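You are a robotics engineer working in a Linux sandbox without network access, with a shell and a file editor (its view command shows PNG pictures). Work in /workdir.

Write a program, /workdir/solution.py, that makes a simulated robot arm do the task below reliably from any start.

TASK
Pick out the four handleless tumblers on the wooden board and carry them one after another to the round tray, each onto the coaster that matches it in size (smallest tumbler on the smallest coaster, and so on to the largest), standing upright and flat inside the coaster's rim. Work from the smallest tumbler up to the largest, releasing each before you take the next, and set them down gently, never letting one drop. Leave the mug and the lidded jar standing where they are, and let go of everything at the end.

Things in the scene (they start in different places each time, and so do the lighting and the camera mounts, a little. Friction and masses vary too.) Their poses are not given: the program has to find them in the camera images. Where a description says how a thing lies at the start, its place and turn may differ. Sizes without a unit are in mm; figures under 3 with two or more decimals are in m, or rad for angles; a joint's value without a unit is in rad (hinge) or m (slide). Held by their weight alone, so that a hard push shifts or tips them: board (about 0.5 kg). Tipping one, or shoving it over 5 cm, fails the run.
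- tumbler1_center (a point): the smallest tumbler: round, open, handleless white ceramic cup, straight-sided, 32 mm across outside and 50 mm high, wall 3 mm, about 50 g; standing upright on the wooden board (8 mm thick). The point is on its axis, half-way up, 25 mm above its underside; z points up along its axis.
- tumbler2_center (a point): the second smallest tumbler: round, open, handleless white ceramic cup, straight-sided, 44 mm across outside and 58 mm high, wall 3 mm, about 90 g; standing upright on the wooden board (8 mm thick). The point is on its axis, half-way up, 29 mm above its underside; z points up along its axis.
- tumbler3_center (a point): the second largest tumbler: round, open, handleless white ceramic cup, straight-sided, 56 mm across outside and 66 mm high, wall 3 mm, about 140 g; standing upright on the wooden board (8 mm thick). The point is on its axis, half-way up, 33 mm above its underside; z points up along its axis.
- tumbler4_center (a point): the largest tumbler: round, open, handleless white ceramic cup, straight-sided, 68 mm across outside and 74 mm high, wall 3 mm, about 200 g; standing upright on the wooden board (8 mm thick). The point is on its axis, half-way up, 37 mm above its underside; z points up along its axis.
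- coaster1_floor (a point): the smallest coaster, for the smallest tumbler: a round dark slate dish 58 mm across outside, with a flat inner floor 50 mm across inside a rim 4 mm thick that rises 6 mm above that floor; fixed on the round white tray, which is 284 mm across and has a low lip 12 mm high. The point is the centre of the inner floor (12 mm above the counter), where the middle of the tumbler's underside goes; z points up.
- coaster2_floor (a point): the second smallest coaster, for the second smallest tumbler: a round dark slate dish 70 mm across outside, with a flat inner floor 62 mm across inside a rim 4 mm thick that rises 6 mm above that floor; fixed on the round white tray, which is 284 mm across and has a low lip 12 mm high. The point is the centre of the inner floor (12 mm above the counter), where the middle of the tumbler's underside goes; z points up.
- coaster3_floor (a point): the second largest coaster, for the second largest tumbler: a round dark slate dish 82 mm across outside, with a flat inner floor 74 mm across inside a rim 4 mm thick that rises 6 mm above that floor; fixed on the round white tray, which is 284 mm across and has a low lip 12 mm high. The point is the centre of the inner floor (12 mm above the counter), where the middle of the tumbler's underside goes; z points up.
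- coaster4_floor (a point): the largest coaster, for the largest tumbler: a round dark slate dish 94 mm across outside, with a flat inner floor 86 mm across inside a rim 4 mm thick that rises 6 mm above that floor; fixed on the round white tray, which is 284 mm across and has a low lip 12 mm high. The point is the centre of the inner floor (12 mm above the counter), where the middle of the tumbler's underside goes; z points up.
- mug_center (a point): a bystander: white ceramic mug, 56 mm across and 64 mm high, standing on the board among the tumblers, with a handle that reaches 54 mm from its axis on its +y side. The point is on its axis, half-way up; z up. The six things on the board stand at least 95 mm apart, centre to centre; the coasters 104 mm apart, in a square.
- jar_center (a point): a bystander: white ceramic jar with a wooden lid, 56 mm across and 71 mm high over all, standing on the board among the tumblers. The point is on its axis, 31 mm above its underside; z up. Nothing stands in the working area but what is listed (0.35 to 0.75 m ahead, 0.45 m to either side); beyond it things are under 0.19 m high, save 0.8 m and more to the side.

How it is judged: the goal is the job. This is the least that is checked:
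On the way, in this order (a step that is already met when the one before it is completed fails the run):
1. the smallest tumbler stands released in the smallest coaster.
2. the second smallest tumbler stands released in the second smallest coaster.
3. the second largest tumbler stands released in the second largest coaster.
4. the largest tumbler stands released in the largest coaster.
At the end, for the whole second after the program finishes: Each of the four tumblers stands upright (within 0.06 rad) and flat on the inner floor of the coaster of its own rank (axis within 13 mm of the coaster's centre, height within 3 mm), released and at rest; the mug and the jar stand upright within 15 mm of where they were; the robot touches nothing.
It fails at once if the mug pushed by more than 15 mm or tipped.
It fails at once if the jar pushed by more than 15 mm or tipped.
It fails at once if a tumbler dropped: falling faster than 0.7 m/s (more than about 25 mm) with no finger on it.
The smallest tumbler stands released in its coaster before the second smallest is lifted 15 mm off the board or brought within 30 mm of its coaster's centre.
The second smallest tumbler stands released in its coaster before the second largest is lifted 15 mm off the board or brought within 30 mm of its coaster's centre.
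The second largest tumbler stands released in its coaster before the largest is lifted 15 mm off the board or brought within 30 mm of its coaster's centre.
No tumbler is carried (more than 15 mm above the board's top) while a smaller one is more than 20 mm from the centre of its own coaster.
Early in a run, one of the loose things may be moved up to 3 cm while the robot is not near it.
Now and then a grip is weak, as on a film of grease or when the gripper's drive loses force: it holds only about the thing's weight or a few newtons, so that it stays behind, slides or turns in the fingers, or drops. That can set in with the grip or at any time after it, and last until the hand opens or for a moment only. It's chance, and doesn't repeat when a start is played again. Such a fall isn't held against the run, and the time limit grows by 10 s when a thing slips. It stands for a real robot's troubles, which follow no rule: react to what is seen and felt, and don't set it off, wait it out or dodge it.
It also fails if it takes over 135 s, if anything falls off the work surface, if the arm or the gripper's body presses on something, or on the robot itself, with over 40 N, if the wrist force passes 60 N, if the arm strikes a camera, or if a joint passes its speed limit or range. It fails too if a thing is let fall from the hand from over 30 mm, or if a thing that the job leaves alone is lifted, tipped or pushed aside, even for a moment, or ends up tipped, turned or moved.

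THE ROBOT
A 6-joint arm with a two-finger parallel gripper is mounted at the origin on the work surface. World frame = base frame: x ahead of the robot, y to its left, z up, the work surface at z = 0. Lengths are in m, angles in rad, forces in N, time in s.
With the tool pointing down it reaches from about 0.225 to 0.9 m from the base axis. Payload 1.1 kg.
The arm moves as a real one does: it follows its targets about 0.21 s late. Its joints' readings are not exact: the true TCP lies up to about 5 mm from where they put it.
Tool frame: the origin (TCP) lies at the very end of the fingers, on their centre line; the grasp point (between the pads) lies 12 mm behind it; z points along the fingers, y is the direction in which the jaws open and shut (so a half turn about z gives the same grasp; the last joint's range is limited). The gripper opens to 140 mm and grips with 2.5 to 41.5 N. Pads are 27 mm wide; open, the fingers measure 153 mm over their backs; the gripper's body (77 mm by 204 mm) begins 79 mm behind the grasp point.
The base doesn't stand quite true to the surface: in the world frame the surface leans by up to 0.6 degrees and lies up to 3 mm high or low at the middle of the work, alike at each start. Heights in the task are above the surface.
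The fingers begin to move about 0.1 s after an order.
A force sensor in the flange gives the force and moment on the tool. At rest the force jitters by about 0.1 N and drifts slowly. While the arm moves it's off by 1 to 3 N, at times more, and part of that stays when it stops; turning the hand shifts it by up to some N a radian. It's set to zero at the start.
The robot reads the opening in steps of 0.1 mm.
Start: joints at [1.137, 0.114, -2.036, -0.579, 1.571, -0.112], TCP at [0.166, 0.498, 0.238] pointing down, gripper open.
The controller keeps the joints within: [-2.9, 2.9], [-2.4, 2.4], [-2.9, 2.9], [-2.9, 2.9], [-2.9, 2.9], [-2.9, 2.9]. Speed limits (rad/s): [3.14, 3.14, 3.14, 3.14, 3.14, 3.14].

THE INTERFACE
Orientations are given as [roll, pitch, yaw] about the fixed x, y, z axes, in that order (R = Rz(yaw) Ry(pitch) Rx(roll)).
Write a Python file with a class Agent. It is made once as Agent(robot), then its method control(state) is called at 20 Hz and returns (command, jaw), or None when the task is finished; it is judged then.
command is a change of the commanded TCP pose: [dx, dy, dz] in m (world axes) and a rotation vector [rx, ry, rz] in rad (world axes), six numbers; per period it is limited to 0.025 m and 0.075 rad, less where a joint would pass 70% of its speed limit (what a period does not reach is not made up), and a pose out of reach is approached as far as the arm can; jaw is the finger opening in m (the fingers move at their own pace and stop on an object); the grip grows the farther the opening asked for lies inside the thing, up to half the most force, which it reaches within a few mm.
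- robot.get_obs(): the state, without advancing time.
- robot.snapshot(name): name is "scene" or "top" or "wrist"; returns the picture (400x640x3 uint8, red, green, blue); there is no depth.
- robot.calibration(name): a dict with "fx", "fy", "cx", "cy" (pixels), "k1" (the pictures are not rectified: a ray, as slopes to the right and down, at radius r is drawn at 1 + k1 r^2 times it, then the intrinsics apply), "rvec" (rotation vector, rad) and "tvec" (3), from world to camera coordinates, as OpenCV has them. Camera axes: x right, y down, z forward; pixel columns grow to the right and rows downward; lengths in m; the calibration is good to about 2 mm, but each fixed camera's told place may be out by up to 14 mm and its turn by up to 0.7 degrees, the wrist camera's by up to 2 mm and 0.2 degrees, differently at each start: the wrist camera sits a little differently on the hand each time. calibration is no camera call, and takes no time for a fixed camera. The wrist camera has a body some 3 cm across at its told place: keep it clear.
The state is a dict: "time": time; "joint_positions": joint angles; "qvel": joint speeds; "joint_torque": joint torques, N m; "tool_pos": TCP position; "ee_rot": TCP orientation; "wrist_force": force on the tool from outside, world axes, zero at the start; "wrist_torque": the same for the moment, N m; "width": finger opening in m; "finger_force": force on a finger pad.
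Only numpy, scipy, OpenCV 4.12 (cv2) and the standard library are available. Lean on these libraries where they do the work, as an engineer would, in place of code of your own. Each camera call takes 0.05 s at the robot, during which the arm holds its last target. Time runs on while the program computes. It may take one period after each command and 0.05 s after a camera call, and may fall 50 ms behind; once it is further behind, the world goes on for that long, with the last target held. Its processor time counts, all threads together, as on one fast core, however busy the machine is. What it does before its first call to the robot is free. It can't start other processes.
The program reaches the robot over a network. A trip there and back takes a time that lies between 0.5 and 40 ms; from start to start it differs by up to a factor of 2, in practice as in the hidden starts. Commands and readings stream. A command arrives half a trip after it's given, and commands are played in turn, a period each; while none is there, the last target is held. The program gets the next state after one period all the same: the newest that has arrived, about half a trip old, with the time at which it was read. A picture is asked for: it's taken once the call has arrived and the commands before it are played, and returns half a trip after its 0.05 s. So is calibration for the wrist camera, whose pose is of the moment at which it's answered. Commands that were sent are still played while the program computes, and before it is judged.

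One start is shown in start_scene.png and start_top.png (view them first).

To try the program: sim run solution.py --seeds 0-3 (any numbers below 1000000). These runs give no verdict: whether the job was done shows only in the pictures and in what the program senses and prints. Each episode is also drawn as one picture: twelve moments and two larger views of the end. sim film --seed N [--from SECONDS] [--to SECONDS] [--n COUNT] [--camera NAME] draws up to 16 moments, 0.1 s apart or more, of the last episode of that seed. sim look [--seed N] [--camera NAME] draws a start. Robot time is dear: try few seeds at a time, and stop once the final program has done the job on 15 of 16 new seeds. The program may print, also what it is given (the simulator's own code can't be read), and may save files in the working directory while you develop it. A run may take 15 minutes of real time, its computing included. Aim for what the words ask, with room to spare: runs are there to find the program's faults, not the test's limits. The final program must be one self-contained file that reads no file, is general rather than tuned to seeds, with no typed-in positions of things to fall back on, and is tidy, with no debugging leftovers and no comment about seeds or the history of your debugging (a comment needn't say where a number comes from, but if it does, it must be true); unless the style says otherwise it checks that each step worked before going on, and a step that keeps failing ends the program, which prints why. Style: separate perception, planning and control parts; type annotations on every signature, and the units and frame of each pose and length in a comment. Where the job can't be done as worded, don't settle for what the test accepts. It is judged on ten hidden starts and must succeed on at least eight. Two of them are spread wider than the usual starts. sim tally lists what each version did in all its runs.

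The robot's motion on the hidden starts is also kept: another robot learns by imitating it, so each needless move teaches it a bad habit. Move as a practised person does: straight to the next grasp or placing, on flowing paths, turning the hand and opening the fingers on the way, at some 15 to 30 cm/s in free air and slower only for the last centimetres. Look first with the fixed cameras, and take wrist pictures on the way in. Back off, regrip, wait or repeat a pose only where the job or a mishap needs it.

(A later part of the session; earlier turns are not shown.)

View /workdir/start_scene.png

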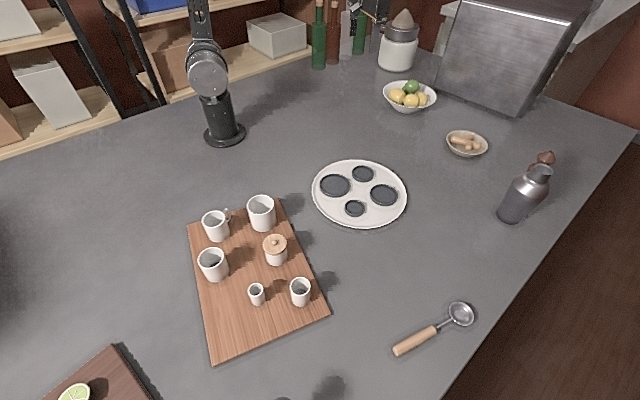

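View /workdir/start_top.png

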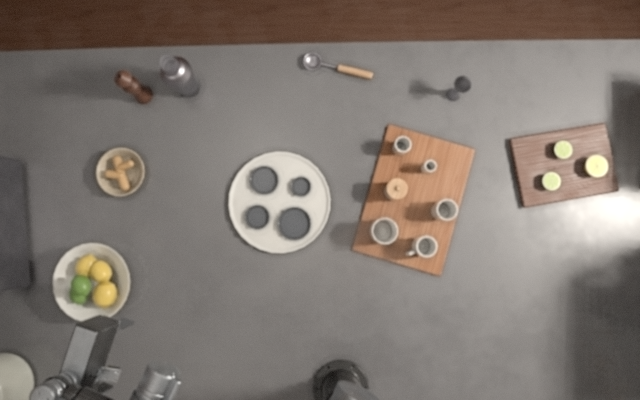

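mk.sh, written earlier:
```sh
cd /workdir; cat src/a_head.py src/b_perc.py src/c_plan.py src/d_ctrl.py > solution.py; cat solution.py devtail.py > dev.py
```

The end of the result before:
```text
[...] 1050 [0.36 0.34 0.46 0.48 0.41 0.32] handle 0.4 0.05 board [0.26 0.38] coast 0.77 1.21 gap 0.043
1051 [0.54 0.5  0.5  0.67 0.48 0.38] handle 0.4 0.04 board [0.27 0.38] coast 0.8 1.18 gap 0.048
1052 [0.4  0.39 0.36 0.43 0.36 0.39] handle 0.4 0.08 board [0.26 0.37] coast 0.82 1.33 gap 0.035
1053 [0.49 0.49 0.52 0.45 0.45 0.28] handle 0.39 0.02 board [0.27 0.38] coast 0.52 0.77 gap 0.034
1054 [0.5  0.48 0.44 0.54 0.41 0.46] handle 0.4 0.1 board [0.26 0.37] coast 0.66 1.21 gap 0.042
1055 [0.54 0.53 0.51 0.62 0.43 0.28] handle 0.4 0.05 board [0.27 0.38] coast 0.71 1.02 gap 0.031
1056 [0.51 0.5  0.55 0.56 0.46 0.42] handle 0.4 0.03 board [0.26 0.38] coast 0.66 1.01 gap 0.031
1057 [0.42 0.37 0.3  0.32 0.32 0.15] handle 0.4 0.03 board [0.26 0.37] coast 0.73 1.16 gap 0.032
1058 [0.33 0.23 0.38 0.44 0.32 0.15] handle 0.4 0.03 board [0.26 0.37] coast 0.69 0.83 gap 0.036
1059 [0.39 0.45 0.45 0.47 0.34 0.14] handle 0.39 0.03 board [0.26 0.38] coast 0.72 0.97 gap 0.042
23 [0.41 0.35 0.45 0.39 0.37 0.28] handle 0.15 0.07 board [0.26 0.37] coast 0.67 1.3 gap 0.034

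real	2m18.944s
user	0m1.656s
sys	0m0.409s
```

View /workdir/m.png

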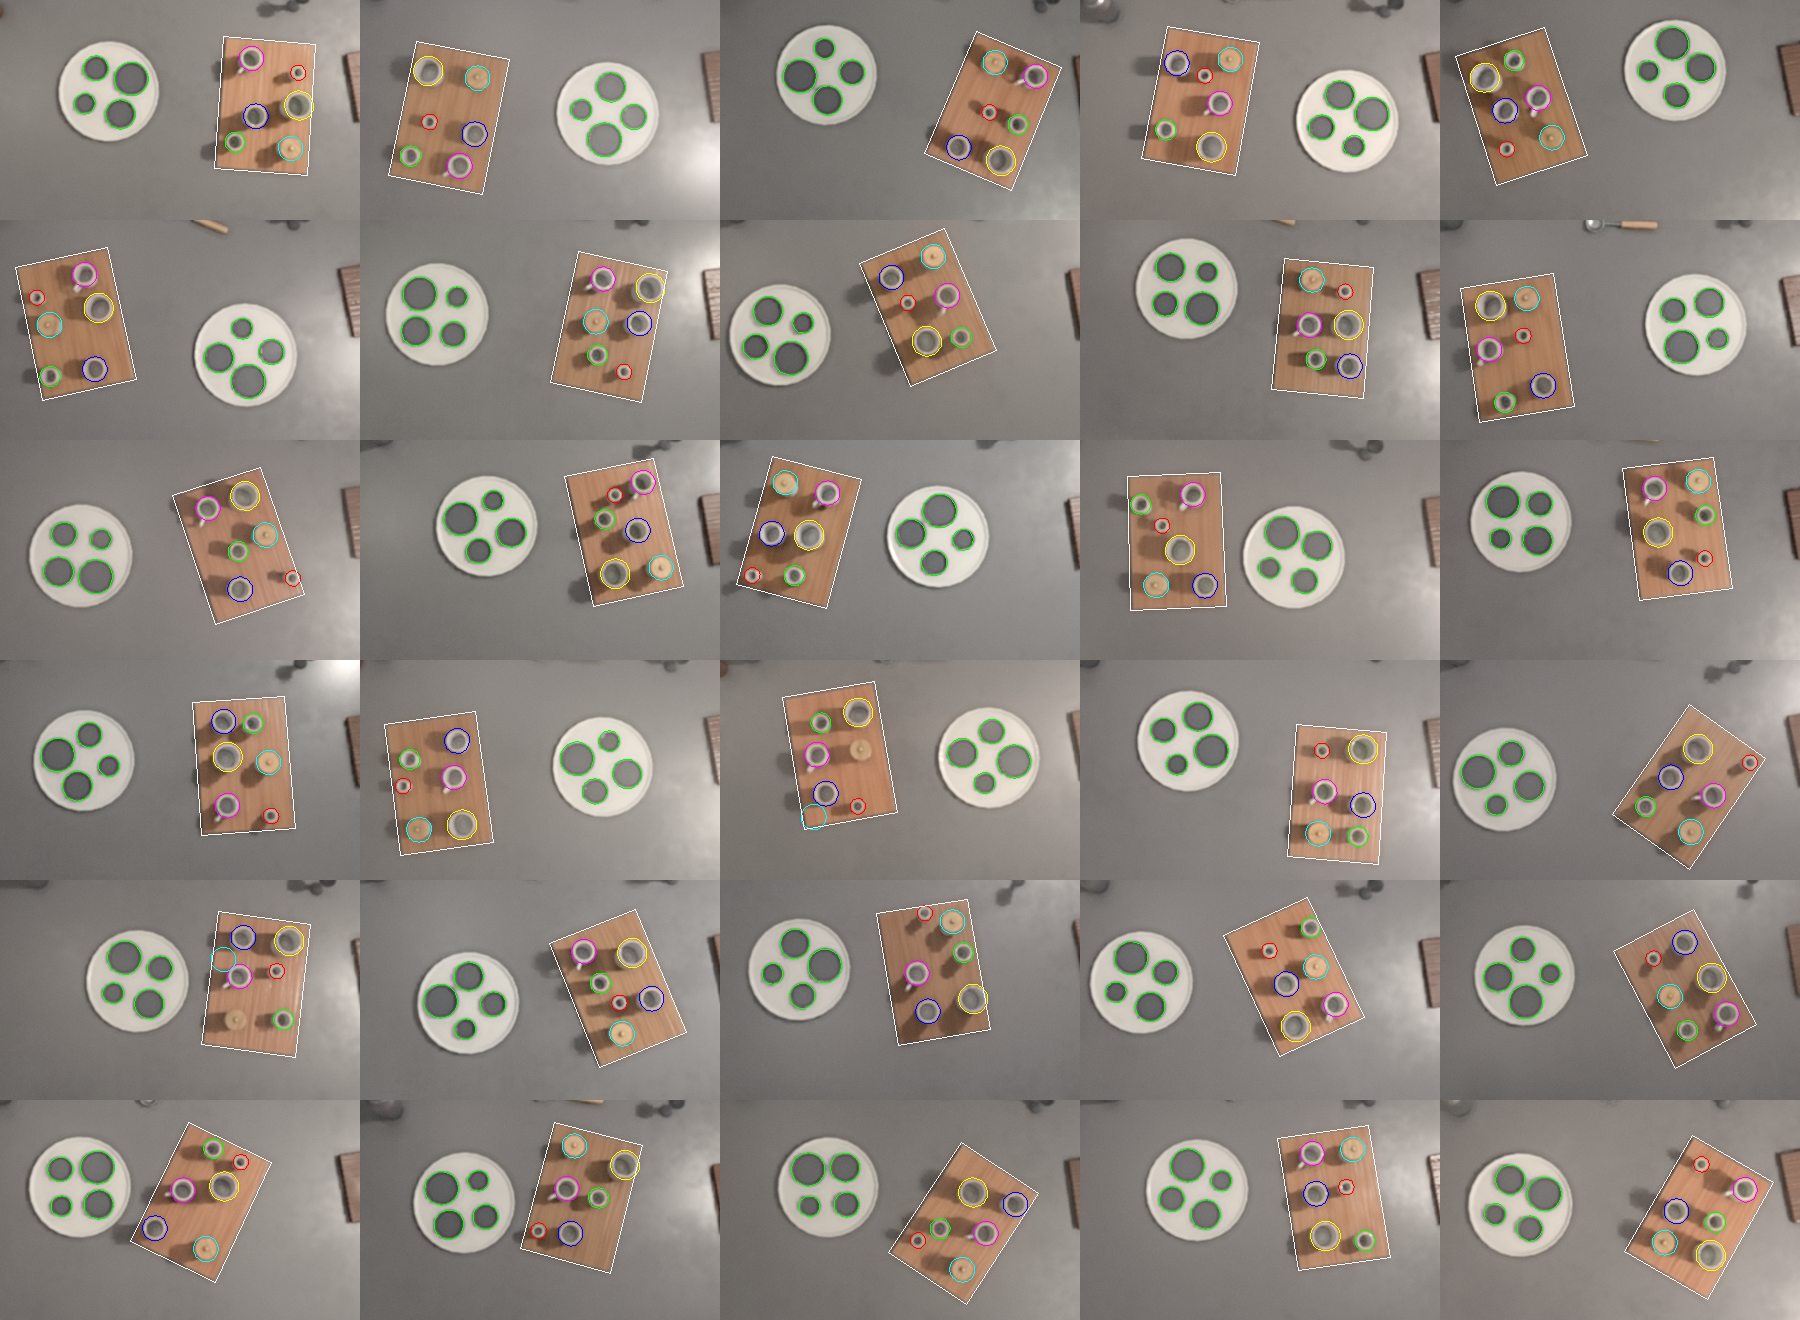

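```bash
cd /workdir && wc -l src/* && cat src/a_head.py src/b_perc.py
```

```bash
cd /workdir && cat src/c_plan.py t16.py mk.sh devtail.py inject.py
```

```bash
cd /workdir && head -c 29000 src/d_ctrl.py
```

```bash
cd /workdir && tail -c +29001 src/d_ctrl.py; ls looks | head -80; sim tally
```

```text
   92 src/a_head.py
  661 src/b_perc.py
  349 src/c_plan.py
  538 src/d_ctrl.py
 1640 total
"""Carry four tumblers, smallest first, from the board to their coasters.

Three parts: perception (pictures -> where things are), planning (where things are -> grasps,
routes and strokes) and control (strokes and senses -> commands).

Lengths are in m, angles in rad, times in s and forces in N.  "World" is the robot's base frame.
"Tool" has its origin at the finger tips, z along the fingers and y along the jaws.
A hand pose is [x, y, z, yaw, tilt]: the finger tips in the world, the heading of the tool's x
axis, and the lean of the fingers from straight down towards that heading.
"""
from __future__ import annotations

from collections import deque
from collections.abc import Callable, Generator, Sequence
from dataclasses import dataclass, field, replace
from typing import Any

import cv2
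import numpy as np
from numpy.lib.stride_tricks import sliding_window_view
from scipy import ndimage, optimize, signal
from scipy.spatial.transform import Rotation, Slerp

cv2.setNumThreads(1)

Array = np.ndarray
State = dict[str, Any]
Steps = Generator[None, None, Any]  # a piece of behaviour; it yields once per control period

# The things, in m.  Heights are above the counter.
TUMBLER_SIZES = ((0.016, 0.050), (0.022, 0.058), (0.028, 0.066), (0.034, 0.074))  # radius, height
MUG_SIZE = (0.028, 0.064)
JAR_SIZE = (0.028, 0.071)
LID_HEIGHT = 0.064  # above the jar's underside
WALL = 0.003
BOARD_TOP = 0.008
TRAY_RADIUS, TRAY_FLOOR, TRAY_LIP = 0.142, 0.006, 0.012
COASTER_RADII = np.array([0.029, 0.035, 0.041, 0.047])  # outside
COASTER_FLOOR, COASTER_TOP, COASTER_WALL, COASTER_PITCH = 0.012, 0.018, 0.004, 0.104
WORK_CENTRE = np.array([0.55, 0.0])  # world xy of the working area ...
WORK_HALF = np.array([0.29, 0.52])  # ... and its half extent, with room for camera error

# The robot.
PERIOD = 0.05  # s
CAMERA_CALL = 0.05  # s from the exposure to the end of a camera call
MAX_OPENING = 0.14  # m
PAD_HALF_WIDTH = 0.0135  # m, along tool x
PAD_CENTRE = 0.012  # m behind the finger tips
BODY_START = 0.091  # m behind the finger tips
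BODY_HALF = (0.0385, 0.102)  # m, along tool x and y
WRIST_CAMERA = (0.084, 0.023, -0.173)  # tool, m, near enough for keeping it clear
WRIST_LENGTH = 0.235  # m from the finger tips back to the wrist's centre
UP = np.array([0.0, 0.0, 1.0])


def heading(angle: float | Array) -> Array:
    """Horizontal unit vectors (world) at the given angles from the x axis."""
    return np.stack([np.cos(angle), np.sin(angle), np.zeros_like(angle)], axis=-1)


def spokes(count: int) -> Array:
    """Horizontal unit vectors (world) spread evenly round the circle."""
    return heading(np.arange(count) * 2 * np.pi / count)


def spokes_about(axes: Array, count: int) -> Array:
    """Unit vectors spread evenly round each unit axis (world; any that is not straight down)."""
    flat = spokes(count)
    halfway = (axes + UP)[..., None, :]
    return flat - halfway * np.sum(flat * halfway, axis=-1, keepdims=True) / halfway[..., 2:]


def span(a: Array, b: Array) -> float | Array:
    """Horizontal distance (m) between world points."""
    return np.linalg.norm(a[..., :2] - b[..., :2], axis=-1)


def wrap(angle: float | Array) -> float | Array:
    """The same angle (rad) within half a turn of zero."""
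    return (angle + np.pi) % (2 * np.pi) - np.pi


def orientation(poses: Array) -> Rotation:
    """Tool-to-world rotation of hand poses."""
    yaw, tilt = poses[..., 3], poses[..., 4]
    return Rotation.from_euler("ZXY", np.stack([yaw, np.full_like(yaw, np.pi), tilt], axis=-1))


class Failure(Exception):
    """A step that keeps failing; the message says why."""


# ======================================================================================
# Perception
# ======================================================================================

UPRIGHT = np.cos(0.07)  # axes closer than this cannot be told apart


@dataclass(eq=False)
class Thing:
    """A tumbler, the mug or the jar."""

    radius: float  # m
    height: float  # m
    base: Array  # centre of the underside, world, m
    lidded: bool = False
    axis: Array = field(default_factory=lambda: UP)  # unit vector from underside to top, world
    seen_close: bool = False  # placed by the wrist camera rather than by a fixed one
    handle_votes: list[Array] = field(default_factory=list)  # per picture, evidence by world heading

    @property
    def top(self) -> Array:
        """Centre of the rim or lid, world, m."""
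        return self.base + self.axis * (LID_HEIGHT if self.lidded else self.height)

    @property
    def middle(self) -> Array:
        """The point half way along its axis, world, m."""
        return self.base + self.axis * self.height / 2

    @property
    def yaw(self) -> float:
        """World heading (rad) of its axis."""
        return float(np.arctan2(self.axis[1], self.axis[0]))

    @property
    def lying(self) -> bool:
        return bool(self.axis[2] < 0.7)

    @property
    def handle(self) -> Array:
        """Evidence for a handle at each of the world headings."""
        return np.mean(self.handle_votes, axis=0)

    @property
    def handle_direction(self) -> Array:
        """Unit vector (world) in which a handle most likely points."""
        return spokes(len(self.handle))[np.argmax(ndimage.uniform_filter1d(self.handle, 3, mode="wrap"))]


def read(layer: Array, pixels: Array) -> Array:
    """Values of a picture layer at an (n, m, 2) grid of pixels; NaN where unseen."""
    return cv2.remap(layer, pixels, None, cv2.INTER_LINEAR, borderValue=np.nan)


class View:
    """One picture with the camera's model; `rot` and `shift` (m) take world to camera."""

    def __init__(self, picture: Array, lens: dict[str, Any], rot: Array, shift: Array) -> None:
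        self.matrix = np.array([[lens["fx"], 0, lens["cx"]], [0, lens["fy"], lens["cy"]], [0, 0, 1]])
        self.distortion = np.array([lens["k1"], 0.0, 0.0, 0.0])
        self.rot, self.shift = rot, shift
        self.eye = -rot.T @ shift  # world, m
        red, green, blue = cv2.split(picture.astype(np.float32))
        self.white = cv2.log(blue + 20)  # ceramic stands out from wood and slate
        self.tan = cv2.log(np.maximum(red + green - blue, 0) + 20)  # the lid stands out from all
        self.warmth = (red - blue) / (red + 20)  # wood stands out from ceramic and counter

    @classmethod
    def fixed(cls, picture: Array, calibration: dict[str, Any]) -> View:
        rot = Rotation.from_rotvec(np.ravel(calibration["rvec"])).as_matrix()
        return cls(picture, calibration, rot, np.ravel(calibration["tvec"]))

    def project(self, points: Array) -> Array:
        """Pixels of world points (m)."""
        local = points @ self.rot.T + self.shift
        slope = local[..., :2] / np.maximum(local[..., 2:], 1e-3)
        spread = np.minimum(np.sum(slope**2, axis=-1, keepdims=True), 4.0)
        return slope * (1 + self.distortion[0] * spread) * self.matrix[0, 0] + self.matrix[:2, 2]

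    def shows(self, point: Array) -> bool:
        """Whether a world point (m) lies within the picture."""
        pixel = self.project(point)
        return bool(np.all((pixel > 0) & (pixel < self.white.shape[::-1])))

    def sample(self, layer: Array, points: Array) -> Array:
        """Values of a layer at an (n, m, 3) grid of world points (m); NaN where unseen."""
        return read(layer, self.project(points).astype(np.float32))

    def rectify(self, layer: Array, centre: Array, half: Sequence[int], step: float) -> Array:
        """A layer laid on the level plane through `centre` (world, m), indexed [x, y], with
        `half` cells of `step` (m) to either side."""
        corner = centre - step * np.array([half[0], half[1], 0])
        to_camera = np.column_stack([self.rot[:, 1] * step, self.rot[:, 0] * step,
                                     self.rot @ corner + self.shift])
        maps = cv2.initUndistortRectifyMap(self.matrix, self.distortion, np.linalg.inv(to_camera),
                                           np.eye(3), (2 * half[1] + 1, 2 * half[0] + 1), cv2.CV_32FC1)
        return cv2.remap(layer, *maps, cv2.INTER_LINEAR, borderValue=np.nan)

    def onto_level(self, points: Array, height: float | Array) -> Array:
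        """World points (m) moved along their lines of sight to the given height (m)."""
        rays = points - self.eye
        return self.eye + rays * ((height - self.eye[2]) / rays[..., 2])[..., None]

    def hide(self, points: Array) -> None:
        """Blank out the convex body spanned by world points (m)."""
        outline = cv2.convexHull(np.round(self.project(points)).astype(np.int32))
        for layer in (self.white, self.tan, self.warmth):
            cv2.fillConvexPoly(layer, outline, np.nan)

    def hide_thing(self, thing: Thing) -> None:
        ring = (thing.radius + 0.002) * spokes_about(thing.axis, 16)
        self.hide(np.vstack([thing.base + ring, thing.top + ring]))


class WristView(View):
    """A wrist picture, with the tips' place (world, m), the tool-to-world rotation and the
    fingers' opening (m) at its exposure."""

    def __init__(self, picture: Array, lens: dict[str, Any], rot: Array, shift: Array, tips: Array,
                 turn: Rotation, opening: float) -> None:
        super().__init__(picture, lens, rot, shift)
        self.tips, self.turn, self.opening = tips, turn, opening
        self.grey = self.white.copy()  # with nothing blanked out

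    def to_world(self, points: Array) -> Array:
        """Tool points (m) in the world."""
        return self.tips + self.turn.apply(points)

    def to_tool(self, points: Array) -> Array:
        """World points (m) in the tool frame."""
        return (points - self.tips) @ self.turn.as_matrix()

    def hide_hand(self) -> None:
        """Blank out the gripper's body, finger mounts and fingers."""
        inner = self.opening / 2
        boxes = [((-0.04, 0.015), (-0.11, 0.11), (-0.12, -0.104))]  # tool, m
        for side in (-1, 1):
            boxes.append(((-0.02, 0.014), (side * inner, side * (inner + 0.036)), (-0.11, -0.096)))
            boxes.append(((-0.014, 0.014), (side * inner, side * (inner + 0.009)), (-0.105, 0.001)))
        for box in boxes:
            self.hide(self.to_world(np.stack(np.meshgrid(*box), axis=-1).reshape(-1, 3)))


def outshines(bright: Array, dark: Array, full: float = 0.2) -> Array:
    """How surely log brightnesses exceed their partners stacked along the first axis: 1 for a lead of `full`."""
    return np.clip(bright - dark, -full / 2, full).mean(axis=0) / full


def contrast_map(view: View, layer: Array, centre: Array, half: Array, step: float, bright: Array,
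                 dark: Sequence[Array], full: float = 0.2) -> tuple[Array, Array]:
    """Slide a pattern over the level plane within `half` (m, x and y) of `centre` (world, m).

    The pattern's `bright` points should outshine each of their `dark` partners (all are world
    offsets, m).  Returns each place (world, m) and how well the pattern holds there, from 0 to 1.
    """
    cells = np.round(np.stack([bright, *dark])[..., :2] / step).astype(int)
    border, count = np.abs(cells).max(), np.ceil(half / step).astype(int)
    patch = view.rectify(layer, centre, count + border, step)
    windows = sliding_window_view(patch, tuple(2 * count + 1))
    total, seen = np.zeros((2, *windows.shape[2:]), np.float32)
    for point in cells.swapaxes(0, 1) + border:
        values = windows[point[:, 0], point[:, 1]]
        lead = outshines(values[0], values[1:], full)
        seen += np.isfinite(lead)
        total += np.nan_to_num(lead, copy=False)
    offsets = np.mgrid[-count[0]:count[0] + 1, -count[1]:count[1] + 1, 0:1][..., 0]
    return centre + step * np.moveaxis(offsets, 0, -1), total / np.maximum(seen, 0.7 * len(bright))


def top_map(view: View, thing: Thing, centre: Array, half: Array, step: float) -> tuple[Array, Array]:
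    """`contrast_map` for the rim or lid of a thing, `step` (m) being about half a pixel."""
    def ring(radius: float) -> Array:
        return view.onto_level(centre + radius * spokes_about(thing.axis, 32), centre[2]) - centre

    gap, crest = 0.001 + 2.4 * step, thing.radius - WALL / 2
    if thing.lidded:
        return contrast_map(view, view.tan, centre, half, step, ring(thing.radius - gap), [ring(thing.radius + gap)])
    return contrast_map(view, view.white, centre, half, step, ring(crest), [ring(crest - gap), ring(crest + gap)])


def best_place(places: Array, scores: Array) -> tuple[Array, float]:
    """The place (world, m) with the highest score, and that score."""
    index = np.unravel_index(np.argmax(scores), scores.shape)
    return places[index], float(scores[index])


def trace(view: View, layer: Array, points: Array, out: Array, reach: float, order: int) -> tuple[Array, Array]:
    """Move world points (m) up to `reach` (m) along `out` to a rising edge (order 1) or a bright
    crest (order 2).  Returns the points and which of them found one."""
    step = 0.0002
    offsets = np.arange(-reach - 0.003, reach + 0.003, step)
    profiles = view.sample(layer, points[:, None] + offsets[:, None] * out[:, None])
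    width = (0.0006 if order == 1 else 0.001) / step
    response = ndimage.gaussian_filter1d(profiles, width, order=order, truncate=3.0, axis=1)
    response = np.nan_to_num(response * (width if order == 1 else -width**2))
    response[:, np.abs(offsets) > reach] = 0
    return points + offsets[response.argmax(axis=1), None] * out, response.max(axis=1) > 0.012


def rim_scores(view: View, radius: float, centres: Array, axes: Array) -> Array:
    """How well, from 0 to 1, a rim of `radius` (m) shows at each centre (world, m) and axis.

    A lit stretch of rim is a bright line; a shaded one only an outline against what lies behind.
    """
    out = spokes_about(axes, 24)
    inner, crest, outer = (view.sample(view.white, centres[:, None] + out * (radius - WALL / 2 + gap))
                           for gap in (-0.0028, 0.0, 0.0028))
    line = outshines(crest, np.stack([inner, outer]))
    outline = 0.6 * outshines(outer, crest[None]) * (crest > inner - 0.03)
    return np.nan_to_num(np.maximum(line, outline)).mean(axis=1)


def fit_rim(view: View, radius: float, guess: Array, axis: Array) -> Array | None:
    """Centre (world, m) of a rim of `radius` (m) about the given axis, near `guess`.

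    If nearly all of it shows, its size also tells its distance; otherwise it is taken to lie in
    the guessed plane.
    """
    out, crest = spokes_about(axis, 64), radius - WALL / 2
    points, found = trace(view, view.white, guess + crest * out, out, 0.003, order=2)
    if found.sum() < 24:
        return None
    rays = points[found] - view.eye
    crest -= 0.2 * np.linalg.norm(view.eye - guess) / view.matrix[0, 0]  # the white inside draws it 0.2 px in
    directions = np.array([out[0], out[16], axis])

    def misses(change: Array) -> Array:
< truncated lines 325-488 >
...places) == 0:
        return thing, 0.0
    axes = spokes(28)[:14]
    scores = np.array([outline_scores(view, thing, places, np.tile(axis, (len(places), 1)), 0.003) for axis in axes])
    fits = []
    for _ in range(12):
        turn, place = np.unravel_index(np.argmax(scores), scores.shape)
        base = places[place] - axes[turn] * thing.height / 2
        fits.append(fit_lying(view, replace(thing, base=base, axis=axes[turn])))
        scores[np.ix_(np.abs(axes @ axes[turn]) > 0.95, span(places, places[place]) < 0.008)] = 0
    return max(fits, key=lambda fit: fit[1])


def end_unevenness(view: View, thing: Thing) -> float:
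    """Spread of log brightness over the end that a lying tumbler's axis points to: its flat
    underside is even, its opening is not."""
    radii = (thing.radius - WALL) * np.linspace(0.2, 0.75, 5)[:, None, None]
    values = view.sample(view.white, thing.top + radii * spokes_about(thing.axis, 24))
    return float(np.diff(np.nanpercentile(values, [15, 85]))[0])


def handle_evidence(view: View, thing: Thing, others: Sequence[Thing]) -> Array:
    """How much a white bar sticks out from a thing at each world heading."""
    out = spokes(72)
    bar = thing.top - UP * 0.014 + out[:, None] * np.linspace(0.037, 0.047, 5)[:, None]
    aside = 0.010 * np.cross(UP, out)[:, None]
    flanks = np.maximum(view.sample(view.white, bar + aside), view.sample(view.white, bar - aside))
    lead = np.nan_to_num(view.sample(view.white, bar) - flanks)
    for other in others:
        for level in np.linspace(0, other.height, 5):
            lead[span(view.onto_level(bar, other.base[2] + level), other.base) < other.radius + 0.003] = 0
    return np.clip(lead, 0, 0.4).mean(axis=1)


def find_coasters(view: View) -> Array:
    """Floor centres (world, m) of the coasters in a top view, smallest first."""
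    out = spokes(48)
    centre, _ = best_place(*contrast_map(view, view.white, np.append(WORK_CENTRE, COASTER_TOP), WORK_HALF - 0.08,
                                         0.004, out * (TRAY_RADIUS - 0.007), [out * (TRAY_RADIUS + 0.005)]))
    step, half = 0.0015, 0.09
    maps = [contrast_map(view, view.white, centre, np.full(2, half), step, out * (radius + 0.003),
                         [out * (radius - 0.003)], full=0.5) for radius in COASTER_RADII]
    shifts = np.linspace(-0.009, 0.009, 10)
    trials = lattice(shifts, shifts, np.radians(np.arange(0, 90, 1.5)))  # of the square: x, y (m), turn (rad)
    corners = (centre + (trials * [1, 1, 0])[:, None]
               + heading(trials[:, 2:] + np.arange(4) * np.pi / 2) * COASTER_PITCH / np.sqrt(2))
    cells = np.moveaxis((corners - maps[0][0][0, 0])[..., :2] / step, -1, 0)
    scores = np.stack([ndimage.map_coordinates(each, cells, order=1) for _, each in maps], axis=1)
    best = np.argmax(scores.max(axis=1).sum(axis=1))
    ranks, places = optimize.linear_sum_assignment(scores[best], maximize=True)
    global DBG; DBG=scores[best][:,places]
    if scores[best, ranks, places].mean() < 0.25:
        raise Failure("the tray with its four coasters is not to be seen")
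    return corners[best, places] + UP * (COASTER_FLOOR - COASTER_TOP)


def fit_coasters(view: View, coasters: Array, reach: float, level_known: bool) -> tuple[Array, float] | None:
    """The coasters' floor centres (world, m) from a wrist view, within `reach` (m) of the given
    ones, and the share of their outlines that bears this out."""
    middle = coasters.mean(axis=0)
    out, rank = np.tile(spokes(40), (4, 1)), np.repeat(np.arange(4), 40)
    facing = np.sum((view.eye - coasters[rank] - out * COASTER_RADII[rank, None]) * out, axis=1) > 0
    levels = np.where(facing, TRAY_FLOOR, COASTER_TOP) - COASTER_FLOOR  # the outline's foot or top

    def placed(change: Array) -> Array:
        shift = change[:3] * [1, 1, not level_known]
        return middle + shift + Rotation.from_rotvec(UP * change[3]).apply(coasters - middle)

    def outline(change: Array) -> Array:
        return placed(change)[rank] + out * COASTER_RADII[rank, None] + UP * levels[:, None]

    around = view.sample(view.white, (outline(np.zeros(4)) + 0.012 * out)[None])
    if np.isfinite(around).sum() < 40:
        return None
    layer = np.minimum(view.white, np.nanpercentile(around, 85) - 0.35)  # evens out shadows on the tray
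    flat = (view.onto_level(outline(np.zeros(4)), middle[2]) - middle)[::2]
    place, score = best_place(*contrast_map(view, layer, middle, np.full(2, reach), 0.002,
                                            flat + 0.003 * out[::2], [flat - 0.003 * out[::2]]))
    if score < 0.3:
        return None
    change = np.append(place - middle, [0.0, 0.0])  # shift (m), turn (rad), the edges' bias (m)
    for width in (0.005, 0.0025):
        points, found = trace(view, layer, outline(change), out, width, order=1)

        def misses(trial: Array) -> Array:
            centres = placed(trial)[rank]
            errors = span(view.onto_level(points, centres[:, 2] + levels), centres) - COASTER_RADII[rank]
            return np.append(errors[found] - trial[4], trial[2:] * [0.08, 0.02, 0.5])

        fit = optimize.least_squares(misses, change, loss="cauchy", f_scale=0.0005,
                                     x_scale=[0.001, 0.001, 0.001, 0.01, 0.001], max_nfev=10)
        change = fit.x
    support = np.bincount(rank[found][np.abs(fit.fun[:-3]) < 0.001], minlength=4)
    if np.sum(support >= 10) < 2 or support.sum() < 40:
        return None
    return placed(change), support.sum() / len(rank)


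class Scene:
    """Where everything is believed to be."""

    def __init__(self, view: View) -> None:
        """Survey the working area in a top view."""
        self.coasters = find_coasters(view)  # floor centres, world, m
        self.coasters_weight = 0.0  # of the wrist views that have gone into them
        self.coasters_felt = False  # their height is known by touch
        self.top_error = np.zeros(3)  # world, m: what to add to a place found by the top camera
        self.error_samples: list[Array] = []
        self.level_weight = 0.03  # of what the board's height rests on
        self.board = self._find_board(view)  # corners, world, m
        blank = np.array([0.0, 0.0, BOARD_TOP])
        self.tumblers = [Thing(*size, blank) for size in TUMBLER_SIZES]
        self.mug, self.jar = Thing(*MUG_SIZE, blank), Thing(*JAR_SIZE, blank, lidded=True)
        self._find_things(view)
        self.surveyed = {thing: thing.base for thing in self.things}  # world, m, by the top camera
        self._tell_mug(view, self.things)

    @property
    def things(self) -> list[Thing]:
        return [*self.tumblers, self.mug, self.jar]

    @property
    def coasters_seen_close(self) -> bool:
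        return self.coasters_weight > 0

    def others(self, thing: Thing) -> list[Thing]:
        return [other for other in self.things if other is not thing]

    @staticmethod
    def _find_board(view: View) -> Array:
        """The board's four corners (world, m)."""
        step, centre = 0.004, np.append(WORK_CENTRE, BOARD_TOP)
        half = ((WORK_HALF + 0.05) / step).astype(int)
        warmth = np.nan_to_num(view.rectify(view.warmth, centre, half, step))
        labels, count = ndimage.label(ndimage.binary_opening(warmth > 0.2, iterations=1))
        if count == 0:
            raise Failure("the board is not to be seen")
        cells = np.argwhere(labels == 1 + np.argmax(np.bincount(labels.ravel())[1:]))
        corners = (cv2.boxPoints(cv2.minAreaRect(cells.astype(np.float32))) - half) * step
        return centre + np.pad(corners, ((0, 0), (0, 1)))

    def _find_things(self, view: View) -> None:
        """Give each thing its best match on the board, the surest first and the jar last."""
        middle, half = self.board.mean(axis=0), np.ptp(self.board[:, :2], axis=0) / 2
        maps = {}
        for thing in self.things:
            places, scores = top_map(view, thing, middle + thing.top - thing.base, half, 0.0015)
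            maps[thing] = places, np.where(self.within_board(places) > 0, scores, 0)
        while maps:
            thing = max(maps, key=lambda each: maps[each][1].max() - each.lidded)
            top, score = best_place(*maps.pop(thing))
            if score < 0.25:
                raise Failure("not all six things are to be seen on the board")
            thing.base = np.append(top[:2], BOARD_TOP)
            for other, (places, scores) in maps.items():
                scores[span(places, top) < thing.radius + other.radius] = 0

    def within_board(self, points: Array) -> Array:
        """How far (m) world points (m) lie inside the board's edge; negative outside it."""
        sides = self.board[[1, 3], :2] - self.board[0, :2]
        lengths = np.linalg.norm(sides, axis=1)
        offsets = (points[..., :2] - self.board[:, :2].mean(axis=0)) @ sides.T / lengths
        return np.min(lengths / 2 - np.abs(offsets), axis=-1)

    def floor_height(self, points: Array) -> Array:
        """Height (world, m) of the board, tray, coaster floor or counter under world points (m)."""
        board, coaster = self.board[0, 2], self.coasters[0, 2]
        height = np.where(self.within_board(points) > 0, board, board - BOARD_TOP)
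        height = np.where(span(points, self.coasters.mean(axis=0)) < TRAY_RADIUS,
                          coaster - COASTER_FLOOR + TRAY_FLOOR, height)
        return np.where(np.any(span(points[..., None, :], self.coasters) < COASTER_RADII, axis=-1), coaster, height)

    def _tell_mug(self, view: View, visible: Sequence[Thing]) -> None:
        """The mug and the third tumbler are equally wide: the mug is the one with a handle."""
        twin = self.tumblers[2]
        for thing in (twin, self.mug):
            if thing in visible:
                thing.handle_votes.append(handle_evidence(view, thing, self.others(thing)))
        if twin.handle.max() > self.mug.handle.max():
            twin.height, self.mug.height = self.mug.height, twin.height
            self.tumblers[2], self.mug = self.mug, twin

    def track_things(self, view: View, wanted: Sequence[Thing]) -> list[Thing]:
        """Refine the places of the wanted things from a wrist view; returns those it shows."""
        found = []
        for thing in wanted:
            reach = 0.036 if self.error_samples else 0.06
            top = find_top(view, thing, self.others(thing), reach)
            if top is None:
                continue
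            found.append(thing)
            if thing in self.tumblers and self.within_board(thing.base) > thing.radius:
                self._correct_level(top[2] - thing.top[2], (thing.radius / np.sum((top - view.eye)**2))**2)
            thing.base = thing.base + view.onto_level(top, thing.top[2]) - thing.top
            if not thing.seen_close:
                thing.seen_close = True
                self._correct_survey((thing.base - self.surveyed[thing]) * [1, 1, 0])
        if len(self.tumblers[2].handle_votes) < 6 and self.tumblers[2].seen_close:
            self._tell_mug(view, found)
        return found

    def track_coasters(self, view: View) -> bool:
        """Refine the coasters' places from a wrist view; returns whether it shows them."""
        fit = fit_coasters(view, self.coasters, 0.012 if self.coasters_seen_close else 0.04, self.coasters_felt)
        if fit is None:
            return False
        coasters, support = fit
        self.coasters_weight = 0.5 * self.coasters_weight + support**2
        self.coasters = self.coasters + (coasters - self.coasters) * support**2 / self.coasters_weight
        return True

    def feel_coasters(self, error: float) -> None:
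        """Take the error (m) in the coasters' height that a touch has shown."""
        self.coasters, self.coasters_felt = self.coasters + UP * error, True

    def _correct_level(self, error: float, weight: float) -> None:
        """Blend one more measure of the error (m) in the board's height into all that stands on it."""
        self.level_weight = 0.9 * self.level_weight + weight
        change = UP * error * weight / self.level_weight
        self.board = self.board + change
        for thing in self.things:
            if self.within_board(thing.base) > 0:
                thing.base = thing.base + change

    def _correct_survey(self, error: Array) -> None:
        """Pass one more sample of the top camera's error (world, m) on to all that it placed."""
        self.error_samples.append(error)
        change = np.median(self.error_samples, axis=0) - self.top_error
        self.top_error = self.top_error + change
        self.board = self.board + change
        if not self.coasters_seen_close:
            self.coasters = self.coasters + change
        for thing in self.things:
            if not thing.seen_close:
                thing.base = thing.base + change

    def come_to_rest(self, thing: Thing, seen: Thing) -> None:
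        """Put a tumbler where `seen` is, down on what lies beneath."""
        if seen.lying:
            thing.axis = heading(seen.yaw)
            middle = np.append(seen.middle[:2], self.floor_height(seen.middle) + thing.radius)
            thing.base = middle - thing.axis * thing.height / 2
        else:
            thing.axis = UP
            thing.base = np.append(seen.base[:2], self.floor_height(seen.base))

    def find_loose(self, view: WristView, thing: Thing, reach: float) -> Thing | None:
        """Look for a stray tumbler, standing or lying, within `reach` (m) of where it was."""
        centre = np.append(thing.middle[:2], self.floor_height(thing.middle))
        standing = find_standing(view, thing, centre + UP * thing.height, reach)
        if standing is not None:
            floor = self.floor_height(standing.base)
            level = np.clip(standing.base[2], floor, floor + 0.006 * (self.flat_around(standing.base) < thing.radius))
            standing.base = view.onto_level(standing.top, level + thing.height) - UP * thing.height
            return fit_lean(view, standing) if self.flat_around(standing.base) < thing.radius + 0.02 else standing
        offsets = np.arange(-reach, reach, 0.004)
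        places = centre * [1, 1, 0] + lattice(offsets, offsets, np.zeros(1))
        places = places[np.all(np.abs(places[:, :2] - WORK_CENTRE) < WORK_HALF, axis=1)]
        lying, score = find_lying(view, thing, places + UP * (self.floor_height(places) + thing.radius)[:, None])
        return lying if score > 0.72 else None

    def flat_around(self, points: Array) -> Array:
        """Distance (m) from world points (m) to the tray or the board's edge; negative on the tray."""
        return np.minimum(np.abs(self.within_board(points)), span(points, self.coasters.mean(axis=0)) - TRAY_RADIUS)

    def in_coaster(self, rank: int) -> bool:
        """Whether a tumbler, as last seen, stands upright inside its coaster's rim."""
        thing = self.tumblers[rank]
        return bool(thing.axis[2] > UPRIGHT and span(thing.base, self.coasters[rank]) < 0.008)
```

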